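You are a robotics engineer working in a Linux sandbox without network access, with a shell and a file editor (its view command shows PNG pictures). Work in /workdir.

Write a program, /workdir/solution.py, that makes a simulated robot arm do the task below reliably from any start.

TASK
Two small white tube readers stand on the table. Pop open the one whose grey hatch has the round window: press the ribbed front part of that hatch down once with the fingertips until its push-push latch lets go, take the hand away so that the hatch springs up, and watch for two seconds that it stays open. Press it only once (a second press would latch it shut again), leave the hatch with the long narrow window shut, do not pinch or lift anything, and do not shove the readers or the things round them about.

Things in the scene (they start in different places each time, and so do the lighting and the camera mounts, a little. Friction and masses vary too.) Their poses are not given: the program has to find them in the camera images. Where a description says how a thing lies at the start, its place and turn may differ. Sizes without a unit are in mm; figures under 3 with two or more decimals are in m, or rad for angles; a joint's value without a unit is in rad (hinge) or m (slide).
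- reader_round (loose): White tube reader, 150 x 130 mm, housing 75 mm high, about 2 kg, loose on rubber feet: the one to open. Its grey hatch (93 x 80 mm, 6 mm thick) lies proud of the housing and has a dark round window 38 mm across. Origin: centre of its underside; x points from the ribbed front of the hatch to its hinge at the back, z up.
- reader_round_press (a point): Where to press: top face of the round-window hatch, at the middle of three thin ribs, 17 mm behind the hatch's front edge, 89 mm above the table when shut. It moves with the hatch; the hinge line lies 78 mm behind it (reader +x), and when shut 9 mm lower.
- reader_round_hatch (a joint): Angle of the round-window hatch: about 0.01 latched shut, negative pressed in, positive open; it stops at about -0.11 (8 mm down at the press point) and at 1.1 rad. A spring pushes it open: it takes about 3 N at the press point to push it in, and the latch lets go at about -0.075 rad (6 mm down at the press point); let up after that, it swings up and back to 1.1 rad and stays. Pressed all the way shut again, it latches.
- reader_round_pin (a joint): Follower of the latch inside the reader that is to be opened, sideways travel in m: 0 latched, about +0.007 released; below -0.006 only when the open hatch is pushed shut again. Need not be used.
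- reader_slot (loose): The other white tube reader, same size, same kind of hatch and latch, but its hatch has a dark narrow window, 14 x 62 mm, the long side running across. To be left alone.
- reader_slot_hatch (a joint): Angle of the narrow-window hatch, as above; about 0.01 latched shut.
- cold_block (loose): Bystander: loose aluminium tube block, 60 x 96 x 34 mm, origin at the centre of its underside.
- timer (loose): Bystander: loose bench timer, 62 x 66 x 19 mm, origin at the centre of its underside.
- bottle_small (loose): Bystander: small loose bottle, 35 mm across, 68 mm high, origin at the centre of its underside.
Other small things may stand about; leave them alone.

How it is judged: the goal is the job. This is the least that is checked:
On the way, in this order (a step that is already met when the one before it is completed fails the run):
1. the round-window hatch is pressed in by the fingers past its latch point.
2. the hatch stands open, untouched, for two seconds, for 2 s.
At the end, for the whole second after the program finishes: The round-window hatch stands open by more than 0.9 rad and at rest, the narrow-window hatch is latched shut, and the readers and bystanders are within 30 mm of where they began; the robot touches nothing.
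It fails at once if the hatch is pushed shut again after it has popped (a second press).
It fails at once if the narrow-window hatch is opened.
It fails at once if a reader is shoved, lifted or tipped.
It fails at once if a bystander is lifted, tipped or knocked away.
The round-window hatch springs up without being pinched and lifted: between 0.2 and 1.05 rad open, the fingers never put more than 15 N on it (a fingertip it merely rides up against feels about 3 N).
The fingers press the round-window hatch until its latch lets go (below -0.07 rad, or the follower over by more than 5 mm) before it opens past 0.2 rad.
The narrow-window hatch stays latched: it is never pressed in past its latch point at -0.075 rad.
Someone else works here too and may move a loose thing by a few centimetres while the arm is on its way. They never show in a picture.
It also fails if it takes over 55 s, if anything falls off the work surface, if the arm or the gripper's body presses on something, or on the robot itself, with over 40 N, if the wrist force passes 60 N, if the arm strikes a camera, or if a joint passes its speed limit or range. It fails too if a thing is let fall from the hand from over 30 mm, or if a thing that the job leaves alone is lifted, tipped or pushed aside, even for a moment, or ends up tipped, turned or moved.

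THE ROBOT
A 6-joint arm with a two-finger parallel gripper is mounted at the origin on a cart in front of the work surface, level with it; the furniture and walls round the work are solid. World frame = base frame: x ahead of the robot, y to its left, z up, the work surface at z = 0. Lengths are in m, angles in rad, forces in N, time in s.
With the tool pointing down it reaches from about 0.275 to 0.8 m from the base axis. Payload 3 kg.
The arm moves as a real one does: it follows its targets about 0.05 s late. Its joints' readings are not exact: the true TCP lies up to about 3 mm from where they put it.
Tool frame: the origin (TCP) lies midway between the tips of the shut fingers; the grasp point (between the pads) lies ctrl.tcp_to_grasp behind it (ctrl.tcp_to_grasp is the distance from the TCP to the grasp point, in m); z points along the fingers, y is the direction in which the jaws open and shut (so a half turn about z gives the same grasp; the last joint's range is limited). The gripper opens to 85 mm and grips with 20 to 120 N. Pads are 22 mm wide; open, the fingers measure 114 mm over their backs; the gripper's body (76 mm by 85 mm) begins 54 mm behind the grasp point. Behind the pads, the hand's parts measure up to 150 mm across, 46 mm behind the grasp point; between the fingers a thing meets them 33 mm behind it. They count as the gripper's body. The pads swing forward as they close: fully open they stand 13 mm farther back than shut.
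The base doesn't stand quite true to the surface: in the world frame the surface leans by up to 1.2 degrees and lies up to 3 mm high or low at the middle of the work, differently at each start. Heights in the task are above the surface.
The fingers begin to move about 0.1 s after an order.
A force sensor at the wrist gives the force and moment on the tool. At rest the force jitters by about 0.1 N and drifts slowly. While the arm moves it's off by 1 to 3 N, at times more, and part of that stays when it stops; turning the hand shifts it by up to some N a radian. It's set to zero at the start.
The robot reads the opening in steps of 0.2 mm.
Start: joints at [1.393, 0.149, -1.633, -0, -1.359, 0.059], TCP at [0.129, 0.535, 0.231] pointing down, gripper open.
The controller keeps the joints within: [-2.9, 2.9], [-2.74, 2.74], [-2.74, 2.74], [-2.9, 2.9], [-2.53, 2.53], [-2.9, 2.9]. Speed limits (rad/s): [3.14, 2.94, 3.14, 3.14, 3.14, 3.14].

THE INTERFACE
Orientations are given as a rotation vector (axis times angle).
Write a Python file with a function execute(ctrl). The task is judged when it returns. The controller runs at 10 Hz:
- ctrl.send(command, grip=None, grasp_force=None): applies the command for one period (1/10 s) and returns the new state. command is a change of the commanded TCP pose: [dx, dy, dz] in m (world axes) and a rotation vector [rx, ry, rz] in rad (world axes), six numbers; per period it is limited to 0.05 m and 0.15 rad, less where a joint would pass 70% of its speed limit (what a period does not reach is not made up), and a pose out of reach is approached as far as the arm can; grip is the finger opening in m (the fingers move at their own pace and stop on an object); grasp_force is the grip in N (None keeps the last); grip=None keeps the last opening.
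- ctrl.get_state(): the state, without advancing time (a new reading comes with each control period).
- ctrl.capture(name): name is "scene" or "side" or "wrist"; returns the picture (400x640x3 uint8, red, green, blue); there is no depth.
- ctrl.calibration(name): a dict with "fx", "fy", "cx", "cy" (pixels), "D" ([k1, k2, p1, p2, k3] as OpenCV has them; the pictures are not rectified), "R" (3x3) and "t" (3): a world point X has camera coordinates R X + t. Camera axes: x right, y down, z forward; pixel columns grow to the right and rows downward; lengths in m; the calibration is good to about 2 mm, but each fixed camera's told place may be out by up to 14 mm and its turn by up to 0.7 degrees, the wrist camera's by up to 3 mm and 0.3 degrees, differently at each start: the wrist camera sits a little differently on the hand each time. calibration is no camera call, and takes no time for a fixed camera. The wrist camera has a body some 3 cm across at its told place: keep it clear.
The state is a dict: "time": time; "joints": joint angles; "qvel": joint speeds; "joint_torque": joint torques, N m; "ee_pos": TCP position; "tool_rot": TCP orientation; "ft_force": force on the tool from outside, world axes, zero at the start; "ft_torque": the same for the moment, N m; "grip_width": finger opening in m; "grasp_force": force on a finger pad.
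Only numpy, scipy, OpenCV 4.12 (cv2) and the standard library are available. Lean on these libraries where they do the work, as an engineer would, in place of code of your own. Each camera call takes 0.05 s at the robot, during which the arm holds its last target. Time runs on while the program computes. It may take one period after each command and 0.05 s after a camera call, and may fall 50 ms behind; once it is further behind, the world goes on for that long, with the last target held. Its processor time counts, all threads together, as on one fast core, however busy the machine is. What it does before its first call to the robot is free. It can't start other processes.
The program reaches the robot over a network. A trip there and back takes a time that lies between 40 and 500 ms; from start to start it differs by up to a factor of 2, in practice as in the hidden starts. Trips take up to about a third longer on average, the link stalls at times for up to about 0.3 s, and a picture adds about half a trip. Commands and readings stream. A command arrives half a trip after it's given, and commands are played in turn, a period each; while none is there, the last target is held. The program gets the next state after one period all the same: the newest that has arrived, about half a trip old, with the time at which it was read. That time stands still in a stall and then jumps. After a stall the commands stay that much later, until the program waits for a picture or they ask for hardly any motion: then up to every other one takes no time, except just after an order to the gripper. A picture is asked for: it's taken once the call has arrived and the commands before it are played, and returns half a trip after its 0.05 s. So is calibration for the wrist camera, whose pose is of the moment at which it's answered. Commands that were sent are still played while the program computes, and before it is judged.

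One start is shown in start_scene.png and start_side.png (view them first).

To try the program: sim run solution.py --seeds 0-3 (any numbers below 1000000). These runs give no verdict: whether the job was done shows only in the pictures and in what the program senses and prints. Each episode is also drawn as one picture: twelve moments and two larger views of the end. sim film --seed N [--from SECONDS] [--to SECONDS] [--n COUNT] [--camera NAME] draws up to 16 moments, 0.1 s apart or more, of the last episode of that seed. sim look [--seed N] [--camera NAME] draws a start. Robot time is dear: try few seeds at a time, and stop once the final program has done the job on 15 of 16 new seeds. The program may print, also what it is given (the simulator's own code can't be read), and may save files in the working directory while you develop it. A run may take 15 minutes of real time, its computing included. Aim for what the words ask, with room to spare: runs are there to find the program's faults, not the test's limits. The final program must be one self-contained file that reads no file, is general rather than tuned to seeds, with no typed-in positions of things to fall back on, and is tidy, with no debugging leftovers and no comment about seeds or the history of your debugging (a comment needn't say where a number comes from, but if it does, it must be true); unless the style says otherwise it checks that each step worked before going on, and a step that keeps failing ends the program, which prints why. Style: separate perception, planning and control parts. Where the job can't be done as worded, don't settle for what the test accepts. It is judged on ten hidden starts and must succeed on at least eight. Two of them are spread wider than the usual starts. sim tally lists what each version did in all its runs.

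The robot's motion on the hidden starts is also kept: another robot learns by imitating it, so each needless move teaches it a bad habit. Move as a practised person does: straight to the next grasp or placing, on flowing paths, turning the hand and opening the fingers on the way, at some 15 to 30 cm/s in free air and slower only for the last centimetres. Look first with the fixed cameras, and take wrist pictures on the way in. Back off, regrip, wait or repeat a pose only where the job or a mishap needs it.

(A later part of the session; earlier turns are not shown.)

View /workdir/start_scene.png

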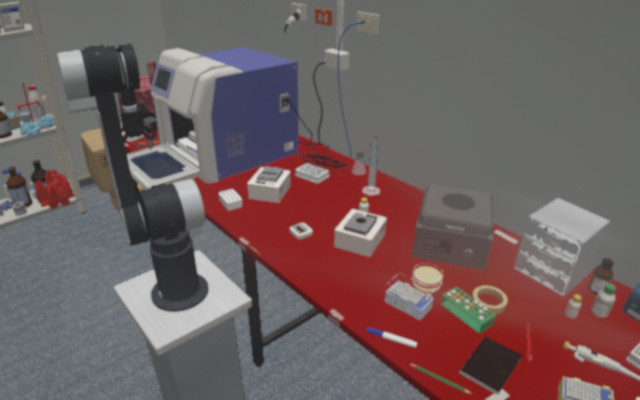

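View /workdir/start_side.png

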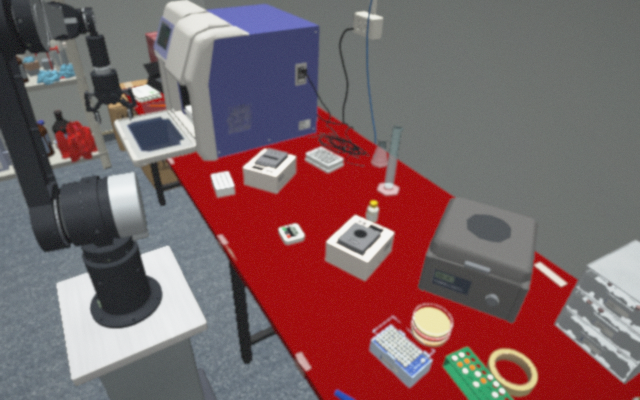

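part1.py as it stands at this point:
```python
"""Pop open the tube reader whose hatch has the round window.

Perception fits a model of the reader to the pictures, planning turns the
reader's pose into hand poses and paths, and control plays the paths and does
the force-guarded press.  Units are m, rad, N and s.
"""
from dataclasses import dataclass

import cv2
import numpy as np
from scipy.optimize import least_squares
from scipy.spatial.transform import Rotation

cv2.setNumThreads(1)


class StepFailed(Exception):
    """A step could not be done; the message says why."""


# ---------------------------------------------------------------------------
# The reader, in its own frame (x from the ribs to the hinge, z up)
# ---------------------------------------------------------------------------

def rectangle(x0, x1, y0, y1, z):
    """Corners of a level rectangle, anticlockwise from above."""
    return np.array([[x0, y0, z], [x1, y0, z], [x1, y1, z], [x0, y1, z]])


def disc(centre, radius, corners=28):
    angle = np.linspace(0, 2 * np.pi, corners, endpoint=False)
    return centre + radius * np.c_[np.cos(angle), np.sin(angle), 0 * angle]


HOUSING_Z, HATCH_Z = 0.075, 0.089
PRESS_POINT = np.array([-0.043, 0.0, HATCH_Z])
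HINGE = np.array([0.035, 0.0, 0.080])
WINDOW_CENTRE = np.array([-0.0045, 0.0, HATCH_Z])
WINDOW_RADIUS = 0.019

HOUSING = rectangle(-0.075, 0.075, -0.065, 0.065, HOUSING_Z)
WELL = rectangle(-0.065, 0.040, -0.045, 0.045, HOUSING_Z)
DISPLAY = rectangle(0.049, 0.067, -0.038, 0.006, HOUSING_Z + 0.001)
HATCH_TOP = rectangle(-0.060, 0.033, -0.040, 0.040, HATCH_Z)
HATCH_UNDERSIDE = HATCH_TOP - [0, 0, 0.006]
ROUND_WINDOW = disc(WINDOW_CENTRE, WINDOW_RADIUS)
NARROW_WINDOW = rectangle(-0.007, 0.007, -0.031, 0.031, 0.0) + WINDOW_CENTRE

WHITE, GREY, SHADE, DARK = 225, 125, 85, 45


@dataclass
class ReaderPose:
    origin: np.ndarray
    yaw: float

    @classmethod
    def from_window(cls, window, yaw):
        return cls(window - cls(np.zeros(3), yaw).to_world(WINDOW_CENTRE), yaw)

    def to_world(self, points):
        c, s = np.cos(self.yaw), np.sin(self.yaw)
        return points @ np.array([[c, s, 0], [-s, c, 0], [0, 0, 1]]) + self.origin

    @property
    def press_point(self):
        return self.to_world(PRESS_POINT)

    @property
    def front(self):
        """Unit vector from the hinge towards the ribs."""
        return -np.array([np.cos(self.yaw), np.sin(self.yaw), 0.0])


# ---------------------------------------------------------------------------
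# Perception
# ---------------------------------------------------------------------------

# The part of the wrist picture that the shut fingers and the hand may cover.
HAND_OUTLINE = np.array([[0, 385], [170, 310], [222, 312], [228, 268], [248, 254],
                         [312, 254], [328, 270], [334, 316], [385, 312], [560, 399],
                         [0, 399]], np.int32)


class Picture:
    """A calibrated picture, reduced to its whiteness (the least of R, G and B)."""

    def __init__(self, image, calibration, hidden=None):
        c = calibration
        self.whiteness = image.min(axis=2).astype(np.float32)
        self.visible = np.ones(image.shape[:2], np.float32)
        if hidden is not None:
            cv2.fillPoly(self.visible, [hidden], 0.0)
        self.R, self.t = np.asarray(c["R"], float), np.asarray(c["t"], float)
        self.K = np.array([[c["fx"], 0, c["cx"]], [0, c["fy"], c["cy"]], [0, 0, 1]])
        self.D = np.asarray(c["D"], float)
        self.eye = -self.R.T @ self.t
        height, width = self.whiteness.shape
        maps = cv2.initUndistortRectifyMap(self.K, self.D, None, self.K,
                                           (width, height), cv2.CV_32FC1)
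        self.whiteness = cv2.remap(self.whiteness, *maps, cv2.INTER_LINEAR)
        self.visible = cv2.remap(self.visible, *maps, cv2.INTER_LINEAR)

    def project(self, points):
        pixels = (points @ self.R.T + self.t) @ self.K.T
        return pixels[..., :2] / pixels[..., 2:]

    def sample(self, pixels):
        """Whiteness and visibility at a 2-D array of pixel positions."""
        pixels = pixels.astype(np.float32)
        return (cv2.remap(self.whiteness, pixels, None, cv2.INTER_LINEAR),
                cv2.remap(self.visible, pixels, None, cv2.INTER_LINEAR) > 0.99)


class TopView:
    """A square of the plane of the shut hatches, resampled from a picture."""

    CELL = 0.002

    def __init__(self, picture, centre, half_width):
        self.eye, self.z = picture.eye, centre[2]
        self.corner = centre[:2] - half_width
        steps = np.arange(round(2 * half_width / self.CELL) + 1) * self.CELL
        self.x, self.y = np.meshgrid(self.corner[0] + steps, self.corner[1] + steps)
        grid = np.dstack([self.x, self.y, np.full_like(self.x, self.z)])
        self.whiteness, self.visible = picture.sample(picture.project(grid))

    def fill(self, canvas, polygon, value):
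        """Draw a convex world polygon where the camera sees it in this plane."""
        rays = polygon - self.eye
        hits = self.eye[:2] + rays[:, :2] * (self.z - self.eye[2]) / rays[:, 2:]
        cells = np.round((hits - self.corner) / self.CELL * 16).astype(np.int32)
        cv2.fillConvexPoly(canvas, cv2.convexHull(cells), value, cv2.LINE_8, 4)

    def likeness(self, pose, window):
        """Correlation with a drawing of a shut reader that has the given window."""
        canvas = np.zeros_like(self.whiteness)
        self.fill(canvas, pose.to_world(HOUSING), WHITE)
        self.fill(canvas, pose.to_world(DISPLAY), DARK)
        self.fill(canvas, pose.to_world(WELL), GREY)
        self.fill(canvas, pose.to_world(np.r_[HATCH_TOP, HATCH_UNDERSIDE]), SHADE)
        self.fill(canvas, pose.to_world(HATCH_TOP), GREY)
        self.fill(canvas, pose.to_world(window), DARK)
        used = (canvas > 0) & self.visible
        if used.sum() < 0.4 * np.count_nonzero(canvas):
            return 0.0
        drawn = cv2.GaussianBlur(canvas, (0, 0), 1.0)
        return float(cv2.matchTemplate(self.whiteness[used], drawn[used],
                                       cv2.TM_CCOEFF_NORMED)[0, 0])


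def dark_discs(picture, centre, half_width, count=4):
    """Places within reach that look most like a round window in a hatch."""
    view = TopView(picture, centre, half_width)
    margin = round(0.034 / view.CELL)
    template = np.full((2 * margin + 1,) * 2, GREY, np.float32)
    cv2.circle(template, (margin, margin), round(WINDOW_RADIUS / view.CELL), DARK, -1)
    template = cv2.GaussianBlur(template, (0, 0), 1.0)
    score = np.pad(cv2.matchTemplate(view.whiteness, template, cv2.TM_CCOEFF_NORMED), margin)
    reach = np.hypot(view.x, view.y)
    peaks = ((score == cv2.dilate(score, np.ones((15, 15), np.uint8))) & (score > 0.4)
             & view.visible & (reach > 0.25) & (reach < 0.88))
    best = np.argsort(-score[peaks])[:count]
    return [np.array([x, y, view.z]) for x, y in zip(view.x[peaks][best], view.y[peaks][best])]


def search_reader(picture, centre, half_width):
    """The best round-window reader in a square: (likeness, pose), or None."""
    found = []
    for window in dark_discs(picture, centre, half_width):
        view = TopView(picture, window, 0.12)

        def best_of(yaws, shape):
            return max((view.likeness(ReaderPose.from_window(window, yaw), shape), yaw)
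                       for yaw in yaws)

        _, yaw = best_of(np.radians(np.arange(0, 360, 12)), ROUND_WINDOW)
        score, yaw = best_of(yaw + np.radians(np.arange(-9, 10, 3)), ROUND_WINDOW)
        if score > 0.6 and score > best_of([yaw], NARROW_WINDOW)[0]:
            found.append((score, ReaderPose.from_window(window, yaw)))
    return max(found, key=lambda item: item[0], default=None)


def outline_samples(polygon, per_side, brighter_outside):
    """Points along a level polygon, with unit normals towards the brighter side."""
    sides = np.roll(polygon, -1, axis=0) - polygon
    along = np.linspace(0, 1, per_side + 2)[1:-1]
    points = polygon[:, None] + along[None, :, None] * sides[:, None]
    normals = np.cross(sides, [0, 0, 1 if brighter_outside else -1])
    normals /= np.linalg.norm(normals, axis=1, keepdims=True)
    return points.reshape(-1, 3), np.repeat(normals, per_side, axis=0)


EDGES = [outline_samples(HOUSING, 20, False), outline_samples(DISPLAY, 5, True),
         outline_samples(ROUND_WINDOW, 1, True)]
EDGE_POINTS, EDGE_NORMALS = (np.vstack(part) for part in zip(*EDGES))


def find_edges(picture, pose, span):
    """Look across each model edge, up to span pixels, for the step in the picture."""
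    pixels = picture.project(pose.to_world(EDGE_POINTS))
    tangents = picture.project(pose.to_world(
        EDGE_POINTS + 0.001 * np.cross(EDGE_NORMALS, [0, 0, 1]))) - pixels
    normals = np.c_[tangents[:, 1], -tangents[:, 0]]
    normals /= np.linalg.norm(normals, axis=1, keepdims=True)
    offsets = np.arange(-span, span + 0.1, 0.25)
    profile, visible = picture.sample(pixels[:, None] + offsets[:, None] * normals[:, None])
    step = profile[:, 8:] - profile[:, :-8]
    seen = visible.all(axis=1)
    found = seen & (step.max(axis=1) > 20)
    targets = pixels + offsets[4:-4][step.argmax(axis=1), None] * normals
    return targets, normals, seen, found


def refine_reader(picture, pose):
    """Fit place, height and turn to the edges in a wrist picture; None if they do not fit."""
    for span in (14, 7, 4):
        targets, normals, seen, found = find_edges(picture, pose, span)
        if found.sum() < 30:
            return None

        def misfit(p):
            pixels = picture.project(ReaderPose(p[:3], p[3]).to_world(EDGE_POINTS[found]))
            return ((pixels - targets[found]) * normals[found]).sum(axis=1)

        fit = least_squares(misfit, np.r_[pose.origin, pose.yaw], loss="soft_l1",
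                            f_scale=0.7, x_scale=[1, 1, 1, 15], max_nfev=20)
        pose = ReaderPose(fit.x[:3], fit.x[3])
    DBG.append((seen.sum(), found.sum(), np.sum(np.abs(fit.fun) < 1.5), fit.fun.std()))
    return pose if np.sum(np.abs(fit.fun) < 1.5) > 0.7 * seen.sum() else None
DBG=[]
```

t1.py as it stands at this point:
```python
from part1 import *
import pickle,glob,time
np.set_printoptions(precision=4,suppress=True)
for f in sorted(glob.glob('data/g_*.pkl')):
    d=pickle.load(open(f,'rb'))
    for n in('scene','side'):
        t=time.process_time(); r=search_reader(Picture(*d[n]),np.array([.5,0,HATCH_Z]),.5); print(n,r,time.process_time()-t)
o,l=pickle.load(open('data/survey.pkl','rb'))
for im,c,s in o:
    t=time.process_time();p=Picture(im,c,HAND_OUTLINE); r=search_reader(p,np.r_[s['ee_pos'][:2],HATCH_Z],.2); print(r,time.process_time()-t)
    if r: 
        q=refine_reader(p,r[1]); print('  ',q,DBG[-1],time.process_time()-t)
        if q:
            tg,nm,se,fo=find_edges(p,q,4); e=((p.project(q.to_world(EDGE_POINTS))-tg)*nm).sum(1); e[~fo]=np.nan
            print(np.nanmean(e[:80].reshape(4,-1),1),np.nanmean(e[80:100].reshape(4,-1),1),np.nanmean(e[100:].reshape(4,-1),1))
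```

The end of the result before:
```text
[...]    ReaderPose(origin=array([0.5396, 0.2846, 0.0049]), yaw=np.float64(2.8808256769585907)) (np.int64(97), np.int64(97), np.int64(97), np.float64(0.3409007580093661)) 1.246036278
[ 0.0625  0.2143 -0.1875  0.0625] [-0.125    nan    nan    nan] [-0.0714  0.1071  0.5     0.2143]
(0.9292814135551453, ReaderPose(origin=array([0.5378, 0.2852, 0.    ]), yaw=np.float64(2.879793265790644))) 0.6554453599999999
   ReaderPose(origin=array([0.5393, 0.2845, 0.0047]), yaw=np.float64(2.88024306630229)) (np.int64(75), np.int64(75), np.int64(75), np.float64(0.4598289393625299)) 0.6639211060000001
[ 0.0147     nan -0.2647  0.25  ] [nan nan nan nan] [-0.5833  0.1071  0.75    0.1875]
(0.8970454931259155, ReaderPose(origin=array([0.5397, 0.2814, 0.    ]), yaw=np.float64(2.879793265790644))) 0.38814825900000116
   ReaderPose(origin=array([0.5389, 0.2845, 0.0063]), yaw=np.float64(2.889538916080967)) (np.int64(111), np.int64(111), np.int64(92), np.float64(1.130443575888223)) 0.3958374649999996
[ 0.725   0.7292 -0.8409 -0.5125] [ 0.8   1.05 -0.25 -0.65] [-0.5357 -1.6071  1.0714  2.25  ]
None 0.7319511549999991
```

```bash
cd /workdir; python3 - <<'E'
s=open('part1.py').read()
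s=s.replace('''        return float(cv2.matchTemplate(self.whiteness[used], drawn[used],
                                       cv2.TM_CCOEFF_NORMED)[0, 0])''','''        return np.corrcoef(self.whiteness[used], drawn[used])[0, 1]''')
open('part1.py','w').write(s)
E
python3 t1.py 2>&1 | grep -v -i warn | head -8
cat part1.py > exp.py; cat >> exp.py <<'E'
import pickle,time
Ro=Rotation
def down(y): return Ro.from_euler('z',y)*Ro.from_euler('x',np.pi)
def execute(ctrl):
    s=ctrl.get_state(); P=[s['ee_pos'].copy(),Ro.from_rotvec(s['tool_rot'])]; out=[]; log=[]
    def send(c): s=ctrl.send(c,grip=0.0); log.append((P[0].copy(),s)); return s
    def go(p,y,T):
        p0,r0=P; n=int(T*10); rv=(down(y)*r0.inv()).as_rotvec(); d=np.array(p)-p0
        u=np.linspace(0,1,n+1); u=u**3*(10-15*u+6*u*u)
        for k in np.diff(u): P[0]=P[0]+d*k; send(np.r_[d*k,rv*k])
        P[:]=np.array(p),down(y)
    def cap(n):
        im=ctrl.capture(n); c=ctrl.calibration(n); out.append((n,im,c,ctrl.get_state())); return Picture(im,c,HAND_OUTLINE if n=='wrist' else None)
    r=search_reader(cap('side'),np.array([.5,0,HATCH_Z]),.5)[1]; cap('scene')
    az=np.arctan2(r.origin[1],r.origin[0]); y=az+(r.yaw-az+np.pi/2)%np.pi-np.pi/2
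    tx=np.array([np.cos(y),np.sin(y),0])
    go(r.to_world(WINDOW_CENTRE)-tx*.08+[0,0,.08],y,3.2)
    p=cap('wrist'); r=refine_reader(p,search_reader(p,r.to_world(WINDOW_CENTRE),.12)[1]); print(r,DBG[-1])
    y=y+(r.yaw-y+np.pi/2)%np.pi-np.pi/2
    go(r.press_point+[0,0,.015],y,1.0)
    r2=refine_reader(cap('wrist'),r); print(r2,DBG[-1]); r=r2 or r
    f0=ctrl.get_state()['ft_force'][2]
    for i in range(60):
        P[0]=P[0]-[0,0,.0005]; s=send([0,0,-.0005,0,0,0])
        print('%.2f cmd %.1f z %.1f f %.1f'%(s['time'],(P[0][2]-r.press_point[2])*1e3,(s['ee_pos'][2]-r.press_point[2])*1e3,s['ft_force'][2]-f0),np.round(s['ft_force'][:2],1))
        if s['ft_force'][2]-f0>9: break
    for i in range(6):
        s=send(np.zeros(6));print('%.2f z %.1f f %.1f'%(s['time'],(s['ee_pos'][2]-r.press_point[2])*1e3,s['ft_force'][2]-f0))
    go(r.press_point+r.front*.04+[0,0,.09],y,1.0)
    cap('wrist');cap('side');cap('scene')
    pickle.dump((out,log,r),open('data/exp_%d.pkl'%(time.time()*1000),'wb')) if 0 else pickle.dump((out,log,r.origin,r.yaw),open('data/exp.pkl','wb'))
E
sim run exp.py --seeds 0
```

```text
  print(np.nanmean(e[:80].reshape(4,-1),1),np.nanmean(e[80:100].reshape(4,-1),1),np.nanmean(e[100:].reshape(4,-1),1))
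scene (np.float64(0.865760070502416), ReaderPose(origin=array([ 0.6161, -0.1717,  0.    ]), yaw=np.float64(2.617993877991494))) 0.09249931300000003
side (np.float64(0.8063895258836254), ReaderPose(origin=array([ 0.606, -0.19 ,  0.   ]), yaw=np.float64(2.670353755551324))) 0.08062060999999998
scene (np.float64(0.862611398271459), ReaderPose(origin=array([0.5617, 0.3112, 0.    ]), yaw=np.float64(2.879793265790644))) 0.07225857599999985
side (np.float64(0.8688424357787315), ReaderPose(origin=array([0.5317, 0.2852, 0.    ]), yaw=np.float64(2.879793265790644))) 0.07380150699999999
(np.float64(0.9311368692993264), ReaderPose(origin=array([0.5376, 0.2856, 0.    ]), yaw=np.float64(2.879793265790644))) 0.04377390299999995
   ReaderPose(origin=array([0.5396, 0.2846, 0.0049]), yaw=np.float64(2.8808256769585907)) (np.int64(97), np.int64(97), np.int64(97), np.float64(0.3409007580093661)) 0.05283350999999992
[ 0.0625  0.2143 -0.1875  0.0625] [-0.125    nan    nan    nan] [-0.0714  0.1071  0.5     0.2143]
seed 0: ran (15.87 s, 0.07 s of it while the program computed)
  peaks (forces smoothed over 0.04 s; joint_speed as a share of its limit): {'wrist_N': 27.03, 'joint_speed': 0.15}
  printed:
    ReaderPose(origin=array([0.54918104, 0.2816875 , 0.00474627]), yaw=np.float64(6.018639086215828)) (np.int64(75), np.int64(55), np.int64(55), np.float64(0.4196900542207469))
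    ReaderPose(origin=array([0.54781226, 0.28226753, 0.00432051]), yaw=np.float64(6.022761731105274)) (np.int64(82), np.int64(66), np.int64(65), np.float64(0.5062511352925197))
    7.27 cmd 14.9 z 15.4 f 0.1 [ 1.8 -3.1]
    7.38 cmd 14.4 z 15.4 f 0.1 [ 2.4 -3.1]
    7.47 cmd 13.9 z 15.4 f 0.0 [ 2.1 -3.1]
    7.57 cmd 13.4 z 15.4 f 0.3 [ 2.1 -3.2]
    7.66 cmd 12.9 z 15.4 f 0.2 [ 1.8 -3.1]
    7.78 cmd 12.4 z 15.4 f 0.1 [ 2.2 -3. ]
    7.88 cmd 11.9 z 15.4 f 0.4 [ 2.2 -3.2]
    7.97 cmd 11.4 z 15.4 f 0.1 [ 2.1 -3.2]
    8.04 cmd 10.9 z 15.4 f 0.1 [ 2.1 -3. ]
    8.16 cmd 10.4 z 15.4 f 0.3 [ 2.1 -3.2]
    8.27 cmd 9.9 z 15.4 f 0.3 [ 2.1 -3. ]
    8.38 cmd 9.4 z 15.3 f 0.3 [ 2.1 -3.5]
    8.47 cmd 8.9 z 14.3 f 0.8 [ 2.2 -3.3]
    8.58 cmd 8.4 z 12.4 f -0.2 [ 2.1 -3.1]
    8.68 cmd 7.9 z 11.2 f -0.2 [ 2.1 -3.5]
    8.76 cmd 7.4 z 10.6 f 0.2 [ 2.6 -3. ]
    8.87 cmd 6.9 z 9.9 f -0.1 [ 2.  -3.2]
    8.97 cmd 6.4 z 9.3 f 0.4 [ 2.1 -3.8]
    9.07 cmd 5.9 z 8.8 f 0.4 [ 2.  -3.6]
    9.18 cmd 5.4 z 8.2 f 0.4 [ 2.  -3.4]
    9.27 cmd 4.9 z 7.7 f 0.5 [ 2.4 -3.3]
    9.38 cmd 4.4 z 7.2 f 0.4 [ 2.4 -3.2]
    9.45 cmd 3.9 z 6.8 f 0.3 [ 2.1 -3.3]
    9.57 cmd 3.4 z 6.2 f 0.4 [ 2.3 -3.4]
    9.62 cmd 2.9 z 6.0 f 0.3 [ 2.4 -3.4]
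    9.72 cmd 2.4 z 5.4 f -0.1 [ 2.  -3.6]
    9.88 cmd 1.9 z 4.6 f 0.3 [ 2.1 -3.3]
    9.96 cmd 1.4 z 4.2 f 0.4 [ 2.1 -3.6]
    10.07 cmd 0.9 z 3.7 f 0.3 [ 2.1 -3.4]
    10.16 cmd 0.4 z 3.2 f 0.3 [ 2.2 -2.9]
    10.28 cmd -0.1 z 2.6 f 0.2 [ 2.3 -3.4]
    10.38 cmd -0.6 z 2.1 f 0.3 [ 2.  -3.3]
    10.47 cmd -1.1 z 1.6 f 0.9 [ 2.3 -3.3]
    10.56 cmd -1.6 z 1.5 f 5.9 [ 0.9 -3.4]
    10.68 cmd -2.1 z 1.4 f 10.1 [-0.4 -4.1]
    10.78 z 1.3 f 13.9
    10.84 z 1.3 f 16.4
    10.97 z 1.2 f 21.5
    11.07 z 1.1 f 25.1
    11.13 z 1.1 f 26.0
    11.28 z 1.1 f 26.0
seed 0 drawn, picture: /workdir/pics/film_4_0.png
1 run
```

```bash
cd /workdir; cp data/exp.pkl data/exp0.pkl; cat > t2.py <<'E'
from part1 import *
import pickle
o,l,*_=pickle.load(open('data/exp.pkl','rb'))
w=[x for x in o if x[0]=='wrist']
ims=[cv2.polylines(x[1].copy(),[HAND_OUTLINE],True,(0,255,0)) for x in w]+[o[-2][1]]
cv2.imwrite('v.png',np.vstack([np.hstack(ims[:2]),np.hstack(ims[2:])])[...,::-1])
p=Picture(w[0][1],w[0][2],HAND_OUTLINE)
for win in dark_discs(p,np.array([.54,.285,HATCH_Z]),.12):
    v=TopView(p,win,.12); print(win,[round(v.likeness(ReaderPose.from_window(win,y),ROUND_WINDOW),2) for y in 2.88+np.arange(4)*np.pi/2])
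print(w[0][3])
E
python3 t2.py
```

View /workdir/v.png

```text
[0.54  0.283 0.089] [np.float64(0.76), np.float64(0.21), np.float64(0.72), np.float64(0.13)]
[0.53  0.371 0.089] [np.float64(0.02), np.float64(-0.03), np.float64(0.12), np.float64(-0.14)]
{'time': 5.2083, 'joints': array([ 6.45904592e-01,  1.94901421e-01, -1.70825861e+00, -1.46125925e-03,
       -1.23769019e+00,  9.08057117e-01]), 'qvel': array([-0.00041746, -0.00023684, -0.00073723,  0.00055382,  0.00010819,
        0.00117377]), 'joint_torque': array([-11.52479564,  -2.80904972,  30.91080706,  -4.08619889,
         2.23083249,   0.6646448 ]), 'ee_pos': array([0.45890286, 0.30482965, 0.16964332]), 'tool_rot': array([ 3.11428020e+00, -4.09806093e-01,  2.35226682e-03]), 'ft_force': array([ 2.07655551, -3.29076792, -0.09700746]), 'ft_torque': array([-0.1173403 , -0.07145306, -0.02831196]), 'grasp_force': 0.0, 'grip_width': 0.0}
```

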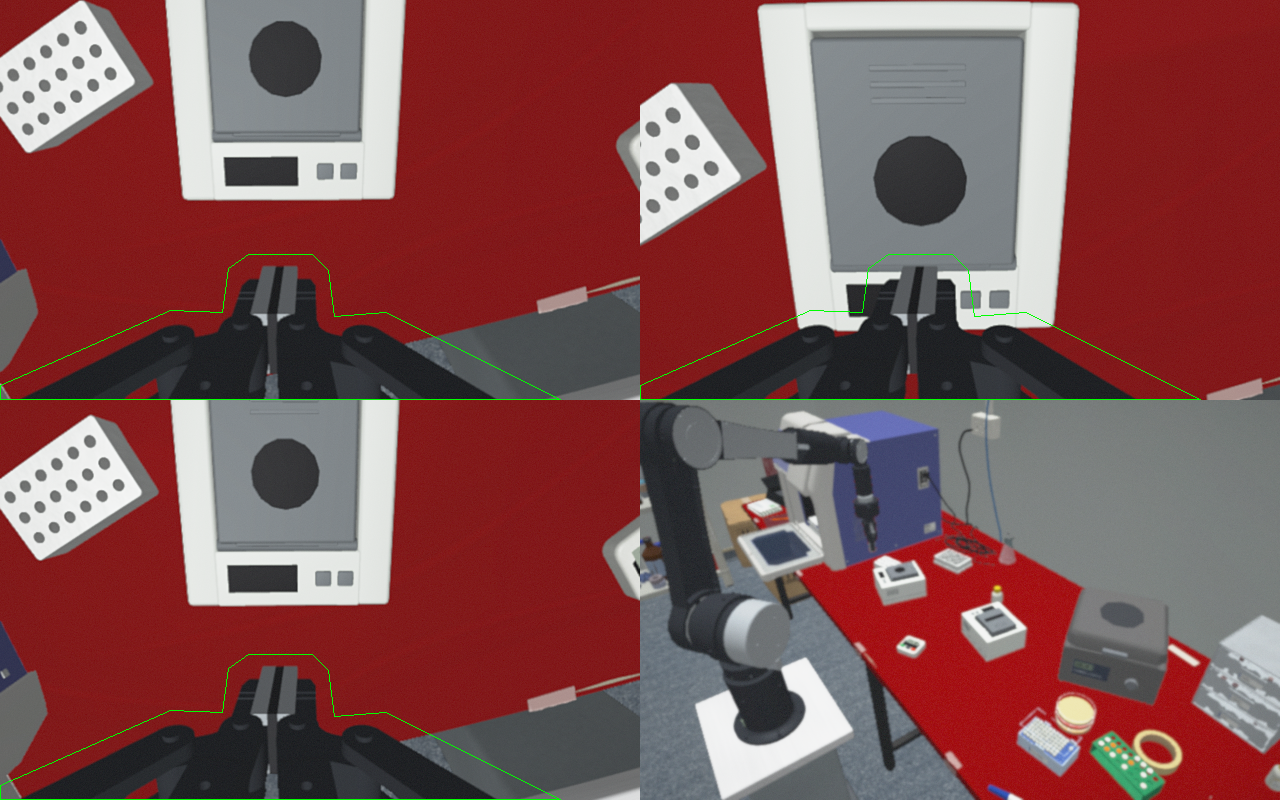

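```bash
cd /workdir; python3 - <<'E'
s=open('part1.py').read()
a=s.index('def search_reader'); b=s.index('def outline_samples')
s=s[:a]+'''def search_reader(picture, centre, half_width):
    """Rough poses of the round-window reader in a square, each with its likeness.

    The reader is nearly square, so every window is tried in all four quarter turns.
    """
    found = []
    for window in dark_discs(picture, centre, half_width):
        view = TopView(picture, window, 0.12)

        def best_of(degrees, shape):
            return max((view.likeness(ReaderPose.from_window(window, np.radians(d)), shape), d)
                       for d in degrees)

        _, turn = best_of(range(0, 360, 10), ROUND_WINDOW)
        for quarter in range(turn, turn + 360, 90):
            score, degrees = best_of(range(quarter - 6, quarter + 7, 3), ROUND_WINDOW)
            if score > 0.4 and score > best_of([degrees], NARROW_WINDOW)[0]:
                found.append((score, ReaderPose.from_window(window, np.radians(degrees))))
    return found


'''+s[b:]
s=s.replace("DBG=[]\n",'''DBG=[]


def measure_reader(picture, rough):
    """The reader's exact pose from a wrist picture taken over its rough pose, or None."""
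    best_score, best = 0.8, None
    for _, guess in search_reader(picture, rough.to_world(WINDOW_CENTRE), 0.13):
        pose = refine_reader(picture, guess)
        if pose is not None:
            view = TopView(picture, pose.to_world(WINDOW_CENTRE), 0.12)
            score = view.likeness(pose, ROUND_WINDOW)
            print('   hyp',round(_,2),round(pose.yaw,2),round(score,2),DBG[-1])
            if score > best_score:
                best_score, best = score, pose
    return best
''')
open('part1.py','w').write(s)
e=open('exp.py').read(); e=e[e.index('import pickle,time'):]
e=e.replace("r=search_reader(cap('side'),np.array([.5,0,HATCH_Z]),.5)[1]","r=max(search_reader(cap('side'),np.array([.5,0,HATCH_Z]),.5),key=lambda x:x[0])[1]")
e=e.replace("-tx*.08+[0,0,.08]","-tx*.035+[0,0,.10]").replace("r=refine_reader(p,search_reader(p,r.to_world(WINDOW_CENTRE),.12)[1])","r=measure_reader(p,r)")
e=e.replace('''    for i in range(60):
        P[0]=P[0]-[0,0,.0005]; s=send([0,0,-.0005,0,0,0])''','''    free=P[0][2]
    for i in range(30):
        d=np.clip(P[0][2]-(max(free,r.press_point[2]-.003)-.010),0,.0015)
        P[0]=P[0]-[0,0,d]; s=send([0,0,-d,0,0,0])
        if s['ft_force'][2]-f0<1.5: free=s['ee_pos'][2]''').replace("range(6):","range(3):").replace("P[:]=np.array(p),down(y)","P[:]=np.array(p),down(y)")
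e=e.replace("    cap('wrist');cap('side')","    for c,s in log[-10:]: print(s['time'],np.round((s['ee_pos']-r.press_point)*1e3,1),np.round(s['ft_force'],1))\n    cap('wrist');cap('side')")
open('exp_tail.py','w').write(e)
E
cat part1.py exp_tail.py > exp.py
cat > t1.py <<'E'
from part1 import *
import pickle,glob,time
for f in sorted(glob.glob('data/g_*.pkl')):
    d=pickle.load(open(f,'rb'))
    for n in('scene','side'):
        print(n,[(round(s,2),round(p.yaw,2)) for s,p in search_reader(Picture(*d[n]),np.array([.5,0,HATCH_Z]),.5)])
o,l=pickle.load(open('data/survey.pkl','rb'))
o+=[x[1:] for x in pickle.load(open('data/exp0.pkl','rb'))[0] if x[0]=='wrist']
for im,c,s in o: print(measure_reader(Picture(im,c,HAND_OUTLINE),ReaderPose(np.r_[s['ee_pos'][:2],0],0)))
E
python3 t1.py; sim run exp.py --seeds 0; cp data/exp.pkl data/exp1.pkl; sed -i '/^p=Pic/,$d' t2.py; python3 t2.py
```

View /workdir/v.png

```text
scene [(np.float64(0.87), np.float64(2.62)), (np.float64(0.5), np.float64(4.19)), (np.float64(0.5), np.float64(2.04)), (np.float64(0.44), np.float64(5.13)), (np.float64(0.45), np.float64(6.81)), (np.float64(0.47), np.float64(9.6))]
side [(np.float64(0.81), np.float64(2.67)), (np.float64(0.44), np.float64(4.24)), (np.float64(0.45), np.float64(1.22))]
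scene [(np.float64(0.86), np.float64(2.84)), (np.float64(0.54), np.float64(4.31)), (np.float64(0.45), np.float64(6.04)), (np.float64(0.62), np.float64(7.61)), (np.float64(0.48), np.float64(4.89)), (np.float64(0.44), np.float64(6.56)), (np.float64(0.42), np.float64(8.13))]
side [(np.float64(0.86), np.float64(2.9)), (np.float64(0.49), np.float64(4.31)), (np.float64(0.57), np.float64(7.45)), (np.float64(0.48), np.float64(4.42)), (np.float64(0.45), np.float64(7.61))]
   hyp 0.9 2.88 0.91 (np.int64(97), np.int64(97), np.int64(97), np.float64(0.3390330952353212))
ReaderPose(origin=array([0.53963539, 0.28465466, 0.00492049]), yaw=np.float64(2.8807955495222317))
   hyp 0.91 2.88 0.91 (np.int64(75), np.int64(75), np.int64(75), np.float64(0.4475719850906572))
ReaderPose(origin=array([0.53932244, 0.28449502, 0.0046444 ]), yaw=np.float64(2.8802295246663463))
   hyp 0.9 2.89 0.91 (np.int64(111), np.int64(111), np.int64(91), np.float64(1.1291970469521377))
ReaderPose(origin=array([0.53891164, 0.28453154, 0.00629533]), yaw=np.float64(2.889199922780627))
None
   hyp 0.81 2.88 0.92 (np.int64(98), np.int64(98), np.int64(98), np.float64(0.6388213219519228))
   hyp 0.7 6.02 0.72 (np.int64(75), np.int64(55), np.int64(55), np.float64(0.4277532549884912))
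ReaderPose(origin=array([0.54023581, 0.2841296 , 0.00533839]), yaw=np.float64(2.879919103816684))
   hyp 0.92 2.88 0.92 (np.int64(72), np.int64(72), np.int64(70), np.float64(0.5224117242804126))
   hyp 0.72 6.02 0.72 (np.int64(82), np.int64(66), np.int64(65), np.float64(0.5176224337515416))
ReaderPose(origin=array([0.53912204, 0.28459764, 0.00432698]), yaw=np.float64(2.8801354460116353))
   hyp 0.9 2.88 0.92 (np.int64(100), np.int64(100), np.int64(98), np.float64(0.5526829084803049))
   hyp 0.71 6.02 0.72 (np.int64(78), np.int64(58), np.int64(58), np.float64(0.47628504759543167))
ReaderPose(origin=array([0.54205344, 0.28623447, 0.00781427]), yaw=np.float64(2.8791039649230066))
seed 0: ran (15.19 s, 0.14 s of it while the program computed)
  peaks (forces smoothed over 0.04 s; joint_speed as a share of its limit): {'wrist_N': 7.81, 'joint_speed': 0.16}
  printed:
       hyp 0.93 2.88 0.92 (np.int64(120), np.int64(120), np.int64(120), np.float64(0.40171064813196256))
    ReaderPose(origin=array([0.54014209, 0.28436423, 0.00462391]), yaw=np.float64(2.8800795157475862)) (np.int64(108), np.int64(69), np.int64(66), np.float64(0.7819919354048092))
    ReaderPose(origin=array([0.53901306, 0.28465707, 0.00420261]), yaw=np.float64(2.8849936526631894)) (np.int64(37), np.int64(37), np.int64(37), np.float64(0.18763271793373618))
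    7.33 cmd 13.9 z 15.0 f -0.2 [ 1.9 -2.9]
    7.43 cmd 12.4 z 15.0 f 0.0 [ 2.1 -3. ]
    7.53 cmd 10.9 z 15.0 f -0.1 [ 2. -3.]
    7.62 cmd 9.4 z 15.0 f -0.5 [ 1.9 -3. ]
    7.72 cmd 7.9 z 15.0 f -0.2 [ 2.4 -2.8]
    7.84 cmd 6.4 z 15.0 f 0.1 [ 2.4 -3.1]
    7.92 cmd 5.0 z 15.0 f 0.3 [ 2.2 -2.8]
    8.00 cmd 5.0 z 15.0 f 0.0 [ 1.9 -3.2]
    8.13 cmd 5.0 z 14.5 f 0.2 [ 2.2 -3.3]
    8.22 cmd 4.5 z 11.9 f 0.4 [ 1.6 -3. ]
    8.32 cmd 3.0 z 8.1 f 0.4 [ 2.1 -4.3]
    8.43 cmd 1.5 z 6.1 f -0.1 [ 1.7 -3.6]
    8.54 cmd 0.0 z 5.9 f 0.1 [ 2.3 -3.2]
    8.64 cmd -1.5 z 5.9 f 0.0 [ 2.  -3.3]
    8.72 cmd -3.0 z 5.6 f 0.8 [ 2.4 -3.4]
    8.82 cmd -4.4 z 3.1 f -0.7 [ 2.1 -3. ]
    8.93 cmd -5.9 z 1.4 f 3.2 [ 1.8 -4. ]
    9.03 cmd -6.9 z 0.1 f 3.8 [ 2.6 -5.3]
    9.14 cmd -6.9 z -1.5 f 3.7 [ 4.  -5.4]
    9.22 cmd -6.9 z -2.8 f 3.6 [ 4.2 -6.1]
    9.32 cmd -6.9 z -4.3 f 4.0 [ 5.5 -5.9]
    9.43 cmd -6.9 z -5.8 f 4.2 [ 6. -6.]
    9.53 cmd -6.9 z -6.2 f 5.6 [ 6.3 -6.6]
    9.62 cmd -6.9 z -6.2 f 5.8 [ 6.2 -6.6]
    9.68 cmd -6.9 z -6.2 f 5.8 [ 6.  -6.7]
    9.78 cmd -6.9 z -6.2 f 5.7 [ 6.1 -6.6]
    9.92 cmd -6.9 z -6.2 f 5.8 [ 6.1 -6.5]
    10.03 cmd -6.9 z -6.2 f 5.5 [ 6.2 -6.5]
    10.12 cmd -6.9 z -6.2 f 5.7 [ 6.2 -6.4]
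    10.24 cmd -6.9 z -6.2 f 6.0 [ 6.2 -6.6]
    10.34 z -6.2 f 5.8
    10.44 z -6.2 f 6.0
    10.52 z -6.2 f 5.8
    10.6417 [ 1.9 -0.8 -6.2] [ 6.  -6.7  5.7]
    10.7333 [ 1.9 -0.8 -6.2] [ 6.1 -6.6  5.5]
    10.8167 [ 1.9 -0.8 -6.2] [ 6.1 -6.5  5.7]
    10.9 [ 1.9 -0.8 -6.2] [ 6.2 -6.4  6. ]
    11.0417 [ 1.9 -0.8 -6.2] [ 6.1 -6.5  5.9]
    11.0917 [ 1.9 -0.8 -6.2] [ 6.2 -6.6  5.9]
    11.2333 [ 1.5 -0.8 -2.6] [ 3.  -2.6  1. ]
    11.3333 [ 4.2 -0.4  9.1] [-0.1 -3.2 -0.2]
    11.4 [ 9.5 -0.9 19.8] [ 2.  -3.9 -1.2]
    11.525 [19.2 -2.9 42.5] [ 1.7 -3.7 -1.3]
seed 0 drawn, picture: /workdir/pics/film_5_0.png
1 run
```

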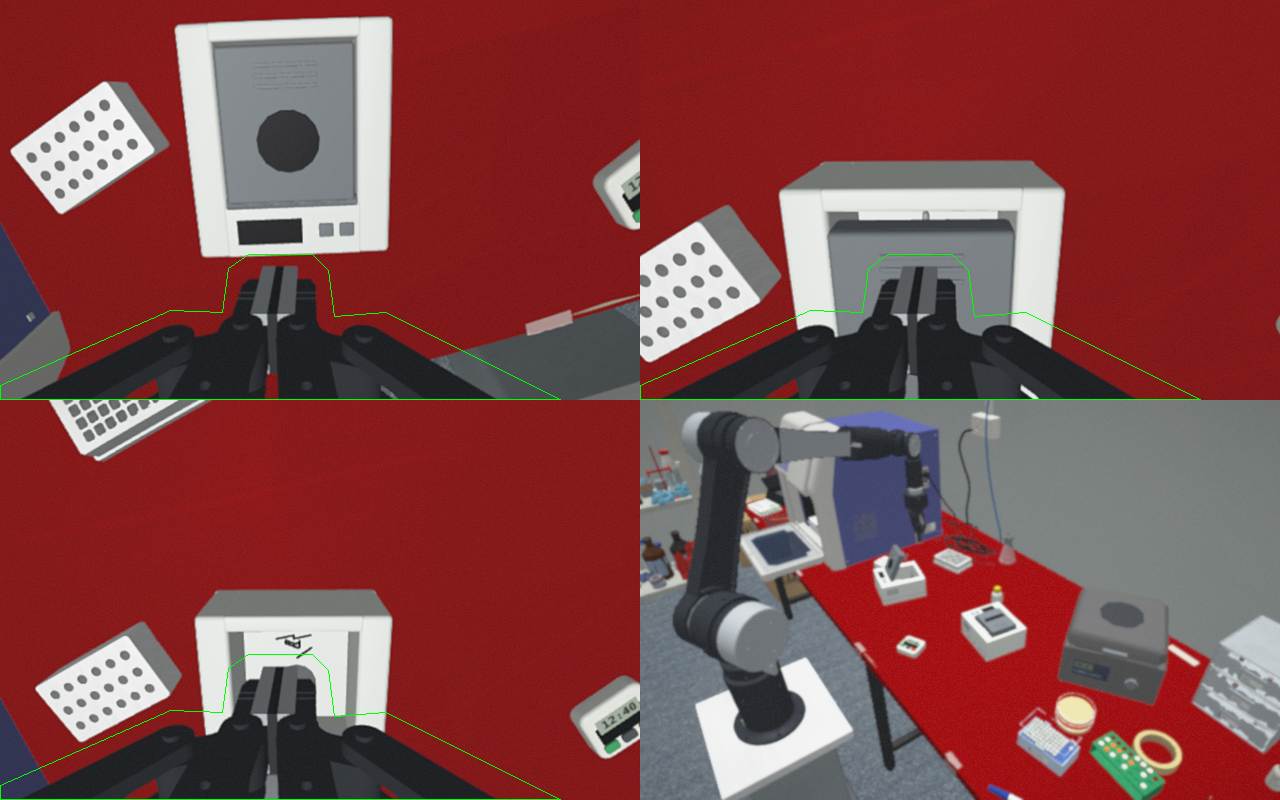

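```bash
cd /workdir; sim film --seed 0 --from 11.1 --to 12.6 --n 16 --camera side
python3 - <<'E'
s=open('part1.py').read()
s=s[:s.index("    DBG.append")]
s+='''    return pose if np.sum(np.abs(fit.fun) < 2.0) > 0.8 * seen.sum() else None


def angle_between(a, b):
    return abs((a - b + np.pi) % (2 * np.pi) - np.pi)


def locate_reader(pictures):
    """The reader's rough pose from the two fixed cameras, or None."""
    first, second = (search_reader(p, np.array([0.5, 0.0, HATCH_Z]), 0.55) for p in pictures)
    found = [item for item in first + second if item[0] > 0.72]
    for score_a, a in first:
        for score_b, b in second:
            if (score_a + score_b > 1.3 and np.linalg.norm(a.origin - b.origin) < 0.08
                    and angle_between(a.yaw, b.yaw) < 0.35):
                front = a.front + b.front
                mean = ReaderPose((a.origin + b.origin) / 2, np.arctan2(-front[1], -front[0]))
                found.append((score_a + score_b, mean))
    return max(found, key=lambda item: item[0])[1] if found else None


def measure_reader(picture, rough):
    """The shut reader's exact pose from a wrist picture taken over it, or None."""
    guesses = search_reader(picture, rough.to_world(WINDOW_CENTRE), 0.13)
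    best_score, best = 0.8, None
    for _, guess in sorted(guesses, key=lambda item: -item[0])[:3]:
        pose = refine_reader(picture, guess)
        if pose is not None:
            view = TopView(picture, pose.to_world(WINDOW_CENTRE), 0.12)
            score = view.likeness(pose, ROUND_WINDOW)
            if score > best_score:
                best_score, best = score, pose
    return best


def hatch_is_open(picture, pose):
    """Whether the white inside of the reader shows where the grey ribs were."""
    def patch(xs, ys, z):
        x, y = np.meshgrid(xs, ys)
        whiteness, visible = picture.sample(
            picture.project(pose.to_world(np.dstack([x, y, np.full_like(x, z)]))))
        return whiteness[visible]

    housing = patch(np.linspace(-0.06, 0.0, 20), [-0.057, -0.053, 0.053, 0.057], HOUSING_Z)
    ribs = patch(np.linspace(-0.052, -0.025, 20), np.linspace(-0.025, 0.025, 20), HATCH_Z)
    if min(housing.size, ribs.size) < 20:
        return False
    return np.mean(ribs > 0.78 * np.median(housing)) > 0.35


# ---------------------------------------------------------------------------
# Planning
# ---------------------------------------------------------------------------

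PERIOD = 0.1
UP = np.array([0.0, 0.0, 1.0])
CRUISE_SPEED, TURN_SPEED, RAMP_TIME = 0.28, 1.2, 0.5
LOOK_HEIGHT, LOOK_SETBACK = 0.10, 0.04
STANDOFF = 0.025
CLEAR_HEIGHT, CLEAR_FORWARD = 0.11, 0.015
LANE_Y = 0.35           # transits bend to this side of the tall furniture on the left
INNER_REACH = 0.30


def hand_yaw(reader, position, yaw):
    """The turn that lays the fingertips square to the hatch with little wrist motion."""
    swing = np.arctan2(reader.origin[1], reader.origin[0]) - np.arctan2(position[1], position[0])
    easy = yaw + swing / 2
    return easy + (reader.yaw - easy + np.pi / 2) % np.pi - np.pi / 2


def look_point(reader, yaw, extra_height):
    """Where the wrist camera sees the whole reader clear of the fingers."""
    camera_side = np.array([np.cos(yaw), np.sin(yaw), 0.0])
    return (reader.to_world(WINDOW_CENTRE) - LOOK_SETBACK * camera_side
            + (LOOK_HEIGHT + extra_height) * UP)


def transit_bend(start, goal):
    bend = (start + goal) / 2
    bend[1] = min(bend[1], max(LANE_Y, goal[1]))
    return bend


def clear_point(reader):
    """Where the hand is outside the hatch's swing and can see into the reader."""
    return reader.press_point + CLEAR_HEIGHT * UP + CLEAR_FORWARD * reader.front


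def plan_path(start, goal, turn, bend=None):
    """One position and one share of the turn per period, along a curve drawn towards bend."""
    bend = (start + goal) / 2 if bend is None else bend
    u = np.linspace(0, 1, 100)[:, None]
    curve = (1 - u) ** 2 * start + 2 * u * (1 - u) * bend + u ** 2 * goal
    curve[:, :2] *= np.maximum(1, INNER_REACH / np.hypot(curve[:, :1], curve[:, 1:2]))
    arc = np.r_[0, np.cumsum(np.linalg.norm(np.diff(curve, axis=0), axis=1))]
    cruise = max(arc[-1] / CRUISE_SPEED, abs(turn) / TURN_SPEED, PERIOD)
    ramp = np.hanning(round(RAMP_TIME / PERIOD) + 3)[1:-1]
    speed = np.convolve(np.ones(int(np.ceil(cruise / PERIOD))), ramp)
    shares = np.cumsum(speed) / speed.sum()
    return np.stack([np.interp(shares * arc[-1], arc, axis) for axis in curve.T], 1), shares


# ---------------------------------------------------------------------------
# Control
# ---------------------------------------------------------------------------

TOUCH_FORCE, STOP_FORCE = 1.8, 8.0
HEIGHT_ERROR = 0.004    # how far the hatch may lie from where the wrist camera puts it
STROKE = 0.0095         # commanded travel from the last free height to the hatch's stop
RELEASE_TRAVEL = 0.0075  # measured travel that is well past the latch point
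DEEPEST = 0.016
APPROACH_SPEED, PRESS_SPEED, CREEP_SPEED = 0.05, 0.015, 0.0015


def pointing_down(yaw):
    return Rotation.from_euler("xz", [np.pi, yaw])


class Robot:
    """The arm, with the fingers kept shut, and its cameras."""

    def __init__(self, ctrl):
        self.ctrl = ctrl
        mount = ctrl.calibration("wrist")
        state = ctrl.get_state()
        self.position = np.array(state["ee_pos"])
        self.rotation = Rotation.from_rotvec(state["tool_rot"])
        tool = self.rotation.as_matrix()
        self.yaw = np.arctan2(tool[1, 0], tool[0, 0])
        self.tool_to_camera = dict(mount, R=mount["R"] @ tool,
                                   t=mount["R"] @ self.position + mount["t"])

    def step(self, position, yaw):
        rotation = pointing_down(yaw)
        command = np.r_[position - self.position, (rotation * self.rotation.inv()).as_rotvec()]
        self.position, self.yaw, self.rotation = position, yaw, rotation
        return self.ctrl.send(command, grip=0.0)

    def move(self, goal, yaw, bend=None):
        start_yaw = self.yaw
        for position, share in zip(*plan_path(self.position, goal, yaw - start_yaw, bend)):
            self.step(position, start_yaw + share * (yaw - start_yaw))

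    def hold(self, seconds):
        for _ in range(round(seconds / PERIOD)):
            self.step(self.position, self.yaw)

    def fixed_pictures(self):
        return [Picture(self.ctrl.capture(name), self.ctrl.calibration(name))
                for name in ("side", "scene")]

    def wrist_picture(self):
        """A picture from the hand, taken once it has come to rest."""
        for _ in range(3):
            image = self.ctrl.capture("wrist")
            state = self.ctrl.get_state()
            if np.abs(state["qvel"]).max() < 0.05:
                break
        if np.linalg.norm(state["ee_pos"] - self.position) > 0.005:
            self.position = np.array(state["ee_pos"])
        R = self.tool_to_camera["R"] @ Rotation.from_rotvec(state["tool_rot"]).as_matrix().T
        t = self.tool_to_camera["t"] - R @ state["ee_pos"]
        return Picture(image, dict(self.tool_to_camera, R=R, t=t), HAND_OUTLINE)

    def press(self, point):
        """Push the hatch down to its stop in one stroke; return its travel and the force.

        Readings come late, so the target runs no more than one stroke below the
        lowest height at which the fingers were felt to be free, and only creeps beyond.
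        """
        rest_force = self.ctrl.get_state()["ft_force"][2]
        free_z = point[2] + HEIGHT_ERROR
        touches = []
        speed = force = travel = 0.0
        while self.position[2] > point[2] - DEEPEST:
            z = self.position[2]
            wanted = np.clip(3.0 * (z - point[2] - HEIGHT_ERROR), PRESS_SPEED, APPROACH_SPEED)
            allowed = max((z - (free_z - STROKE)) / PERIOD, CREEP_SPEED)
            speed = min(wanted, allowed, speed + 0.02)
            xy = self.position[:2] + 0.4 * (point[:2] - self.position[:2])
            state = self.step(np.r_[xy, z - speed * PERIOD], self.yaw)

            height, force = state["ee_pos"][2], state["ft_force"][2] - rest_force
            if force > TOUCH_FORCE and height < point[2] + 2 * HEIGHT_ERROR:
                touches.append(height)
            elif not touches or touches[0] - min(touches) < 0.002:
                touches = []
                free_z = max(min(free_z, height), point[2] - HEIGHT_ERROR)
            travel = min(touches[0], free_z) - height if touches else 0.0
            if force > STOP_FORCE or travel > RELEASE_TRAVEL:
                break
        return travel, force


# ---------------------------------------------------------------------------
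# The job
# ---------------------------------------------------------------------------

TRIES = 3
WATCH_TIME = 2.0


def approach(robot, reader):
    """Bring the fingertips to just above the ribs; return the reader's pose as seen there."""
    extra_height = 0.0
    for _ in range(TRIES + 1):
        yaw = hand_yaw(reader, robot.position, robot.yaw)
        goal = look_point(reader, yaw, extra_height)
        robot.move(goal, yaw, transit_bend(robot.position, goal))
        seen = measure_reader(robot.wrist_picture(), reader)
        if seen is None:
            print("The wrist camera does not show the shut reader; looking again.")
            reader = locate_reader(robot.fixed_pictures()) or reader
            extra_height = 0.05
            continue
        turned = angle_between(seen.yaw, reader.yaw) > np.pi / 4
        reader = seen
        if turned:
            print("The two looks disagree on which way the reader faces; looking again.")
            continue
        robot.move(reader.press_point + STANDOFF * UP,
                   hand_yaw(reader, robot.position, robot.yaw))
        seen = refine_reader(robot.wrist_picture(), reader)
        if seen is not None:
            return seen
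        print("The reader has moved; looking again.")
    raise StepFailed("could not get a steady view of the shut round-window hatch")


def open_hatch(robot):
    reader = locate_reader(robot.fixed_pictures()) or locate_reader(robot.fixed_pictures())
    if reader is None:
        raise StepFailed("the fixed cameras show no reader with a round window")
    for _ in range(TRIES):
        # approach() returns only after seeing the hatch shut, so an open one is never pressed.
        reader = approach(robot, reader)
        travel, force = robot.press(reader.press_point)
        print(f"Pressed the hatch {travel * 1000:.1f} mm in, with {force:.1f} N.")
        robot.move(clear_point(reader), robot.yaw, bend=robot.position + CLEAR_HEIGHT / 2 * UP)
        opened = hatch_is_open(robot.wrist_picture(), reader)
        robot.hold(WATCH_TIME)
        if hatch_is_open(robot.wrist_picture(), reader):
            if not opened:
                robot.hold(WATCH_TIME)
            return
        print("The hatch is not open.")
    raise StepFailed("the hatch did not open")


def execute(ctrl):
    try:
        open_hatch(Robot(ctrl))
        print("The round-window hatch stands open.")
    except StepFailed as reason:
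        print(f"Stopped: {reason}.")
'''
open('solution.py','w').write(s)
E
cat > devtail.py <<'E'

import pickle, time as _t
_exec=execute; _mr=measure_reader; _rr=refine_reader; _lr=locate_reader; _ho=hatch_is_open; _pr=Robot.press
REC={'pics':[],'log':[],'ev':[]}
def _f(p): return None if p is None else (np.round(p.origin*1e3,1).tolist(), round(float(np.degrees(p.yaw))%360,1))
def locate_reader(p): r=_lr(p); print('fixed',_f(r)); return r
def measure_reader(p,r): q=_mr(p,r); print('look1',_f(q),'t',REC['c'].get_state()['time']); return q
def hatch_is_open(p,r): q=_ho(p,r); print('open',q,REC['c'].get_state()['time']); REC['pose']=(r.origin,r.yaw); return q
def _press(self,pt):
    print('press at',np.round(pt*1e3,1),'hand yaw',round(np.degrees(self.yaw))); REC['ev'].append((len(REC['log']),pt)); r=_pr(self,pt); REC['ev'].append((len(REC['log']),pt)); return r
Robot.press=_press
class Proxy:
    def __init__(s,c): s.c=c
    def __getattr__(s,n): return getattr(s.c,n)
    def send(s,cmd,**k): st=s.c.send(cmd,**k); REC['log'].append((cmd,st)); return st
    def capture(s,n):
        im=s.c.capture(n); REC['pics'].append((n,im,None if n=='wrist' else s.c.calibration(n),s.c.get_state())); return im
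    def calibration(s,n):
        c=s.c.calibration(n)
        if n=='wrist': REC['mount']=(c,s.c.get_state())
        return c
def execute(ctrl):
    REC['c']=ctrl
    try: _exec(Proxy(ctrl))
    finally:
        del REC['c']; n='data/r_%d.pkl'%(_t.time()*1000); pickle.dump(REC,open(n,'wb')); print(n)
E
cat solution.py devtail.py > dev.py; sim run dev.py --seeds 1-4
```

```text
picture: /workdir/pics/part_0_0.png
seed 1: ran (13.94 s, 0.23 s of it while the program computed)
  peaks (forces smoothed over 0.04 s; joint_speed as a share of its limit): {'wrist_N': 6.6, 'joint_speed': 0.22}
  printed:
    fixed ([611.0, -180.9, 0.0], 151.5)
    look1 ([610.0, -175.4, -2.4], 152.0) t 5.2417
    press at [ 648.  -195.1   86.9] hand yaw -28
    Pressed the hatch 7.8 mm in, with 4.4 N.
    open True 9.975
    open True 12.525
    The round-window hatch stands open.
    data/r_1799214944767.pkl
seed 2: ran (19.54 s, 0.91 s of it while the program computed)
  peaks (forces smoothed over 0.04 s; joint_speed as a share of its limit): {'wrist_N': 7.6, 'joint_speed': 0.25}
  printed:
    fixed ([637.5, 238.2, 0.0], 110.0)
    look1 ([629.9, 207.1, -2.1], 110.1) t 4.075
    press at [645.1 167.2  87.5] hand yaw 110
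    Pressed the hatch 7.9 mm in, with 5.9 N.
    open False 8.375
    open False 10.7583
    The hatch is not open.
    look1 None t 11.7
    The wrist camera does not show the shut reader; looking again.
    fixed None
    look1 None t 13.6
    The wrist camera does not show the shut reader; looking again.
    fixed None
    look1 None t 15.4583
    The wrist camera does not show the shut reader; looking again.
    fixed None
    look1 None t 17.25
    The wrist camera does not show the shut reader; looking again.
    fixed None
    Stopped: could not get a steady view of the shut round-window hatch.
    data/r_1799214958540.pkl
seed 3: ran (24.48 s, 0.88 s of it while the program computed)
  peaks (forces smoothed over 0.04 s; joint_speed as a share of its limit): {'wrist_N': 13.38, 'joint_speed': 0.29}
  printed:
    fixed ([531.0, -215.6, 0.0], 103.0)
    look1 ([539.6, -211.7, -6.4], 101.5) t 5.5583
    press at [ 549.2 -251.3   82.2] hand yaw 101
    Pressed the hatch 7.7 mm in, with 5.7 N.
    open False 10.925
    open False 13.5
    The hatch is not open.
    look1 None t 14.6417
    The wrist camera does not show the shut reader; looking again.
    fixed None
    look1 None t 17.175
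    The wrist camera does not show the shut reader; looking again.
    fixed None
    look1 None t 19.5333
    The wrist camera does not show the shut reader; looking again.
    fixed None
    look1 None t 21.825
    The wrist camera does not show the shut reader; looking again.
    fixed None
    Stopped: could not get a steady view of the shut round-window hatch.
    data/r_1799214967427.pkl
seed 4: ran (15.41 s, 0.23 s of it while the program computed)
  peaks (forces smoothed over 0.04 s; joint_speed as a share of its limit): {'wrist_N': 29.11, 'joint_speed': 0.19}
  printed:
    fixed ([549.4, 128.9, 0.0], 346.0)
    look1 ([561.6, 127.6, -0.9], 345.7) t 4.5667
    press at [518.9 137.5  87.4] hand yaw -14
    Pressed the hatch 6.4 mm in, with 10.2 N.
    open False 9.15
    open True 11.7417
    The round-window hatch stands open.
    data/r_1799214945349.pkl
seed 1 drawn, picture: /workdir/pics/film_9_1.png
seed 2 drawn, picture: /workdir/pics/film_9_2.png
seed 3 drawn, picture: /workdir/pics/film_9_3.png
seed 4 drawn, picture: /workdir/pics/film_9_4.png
4 run
```

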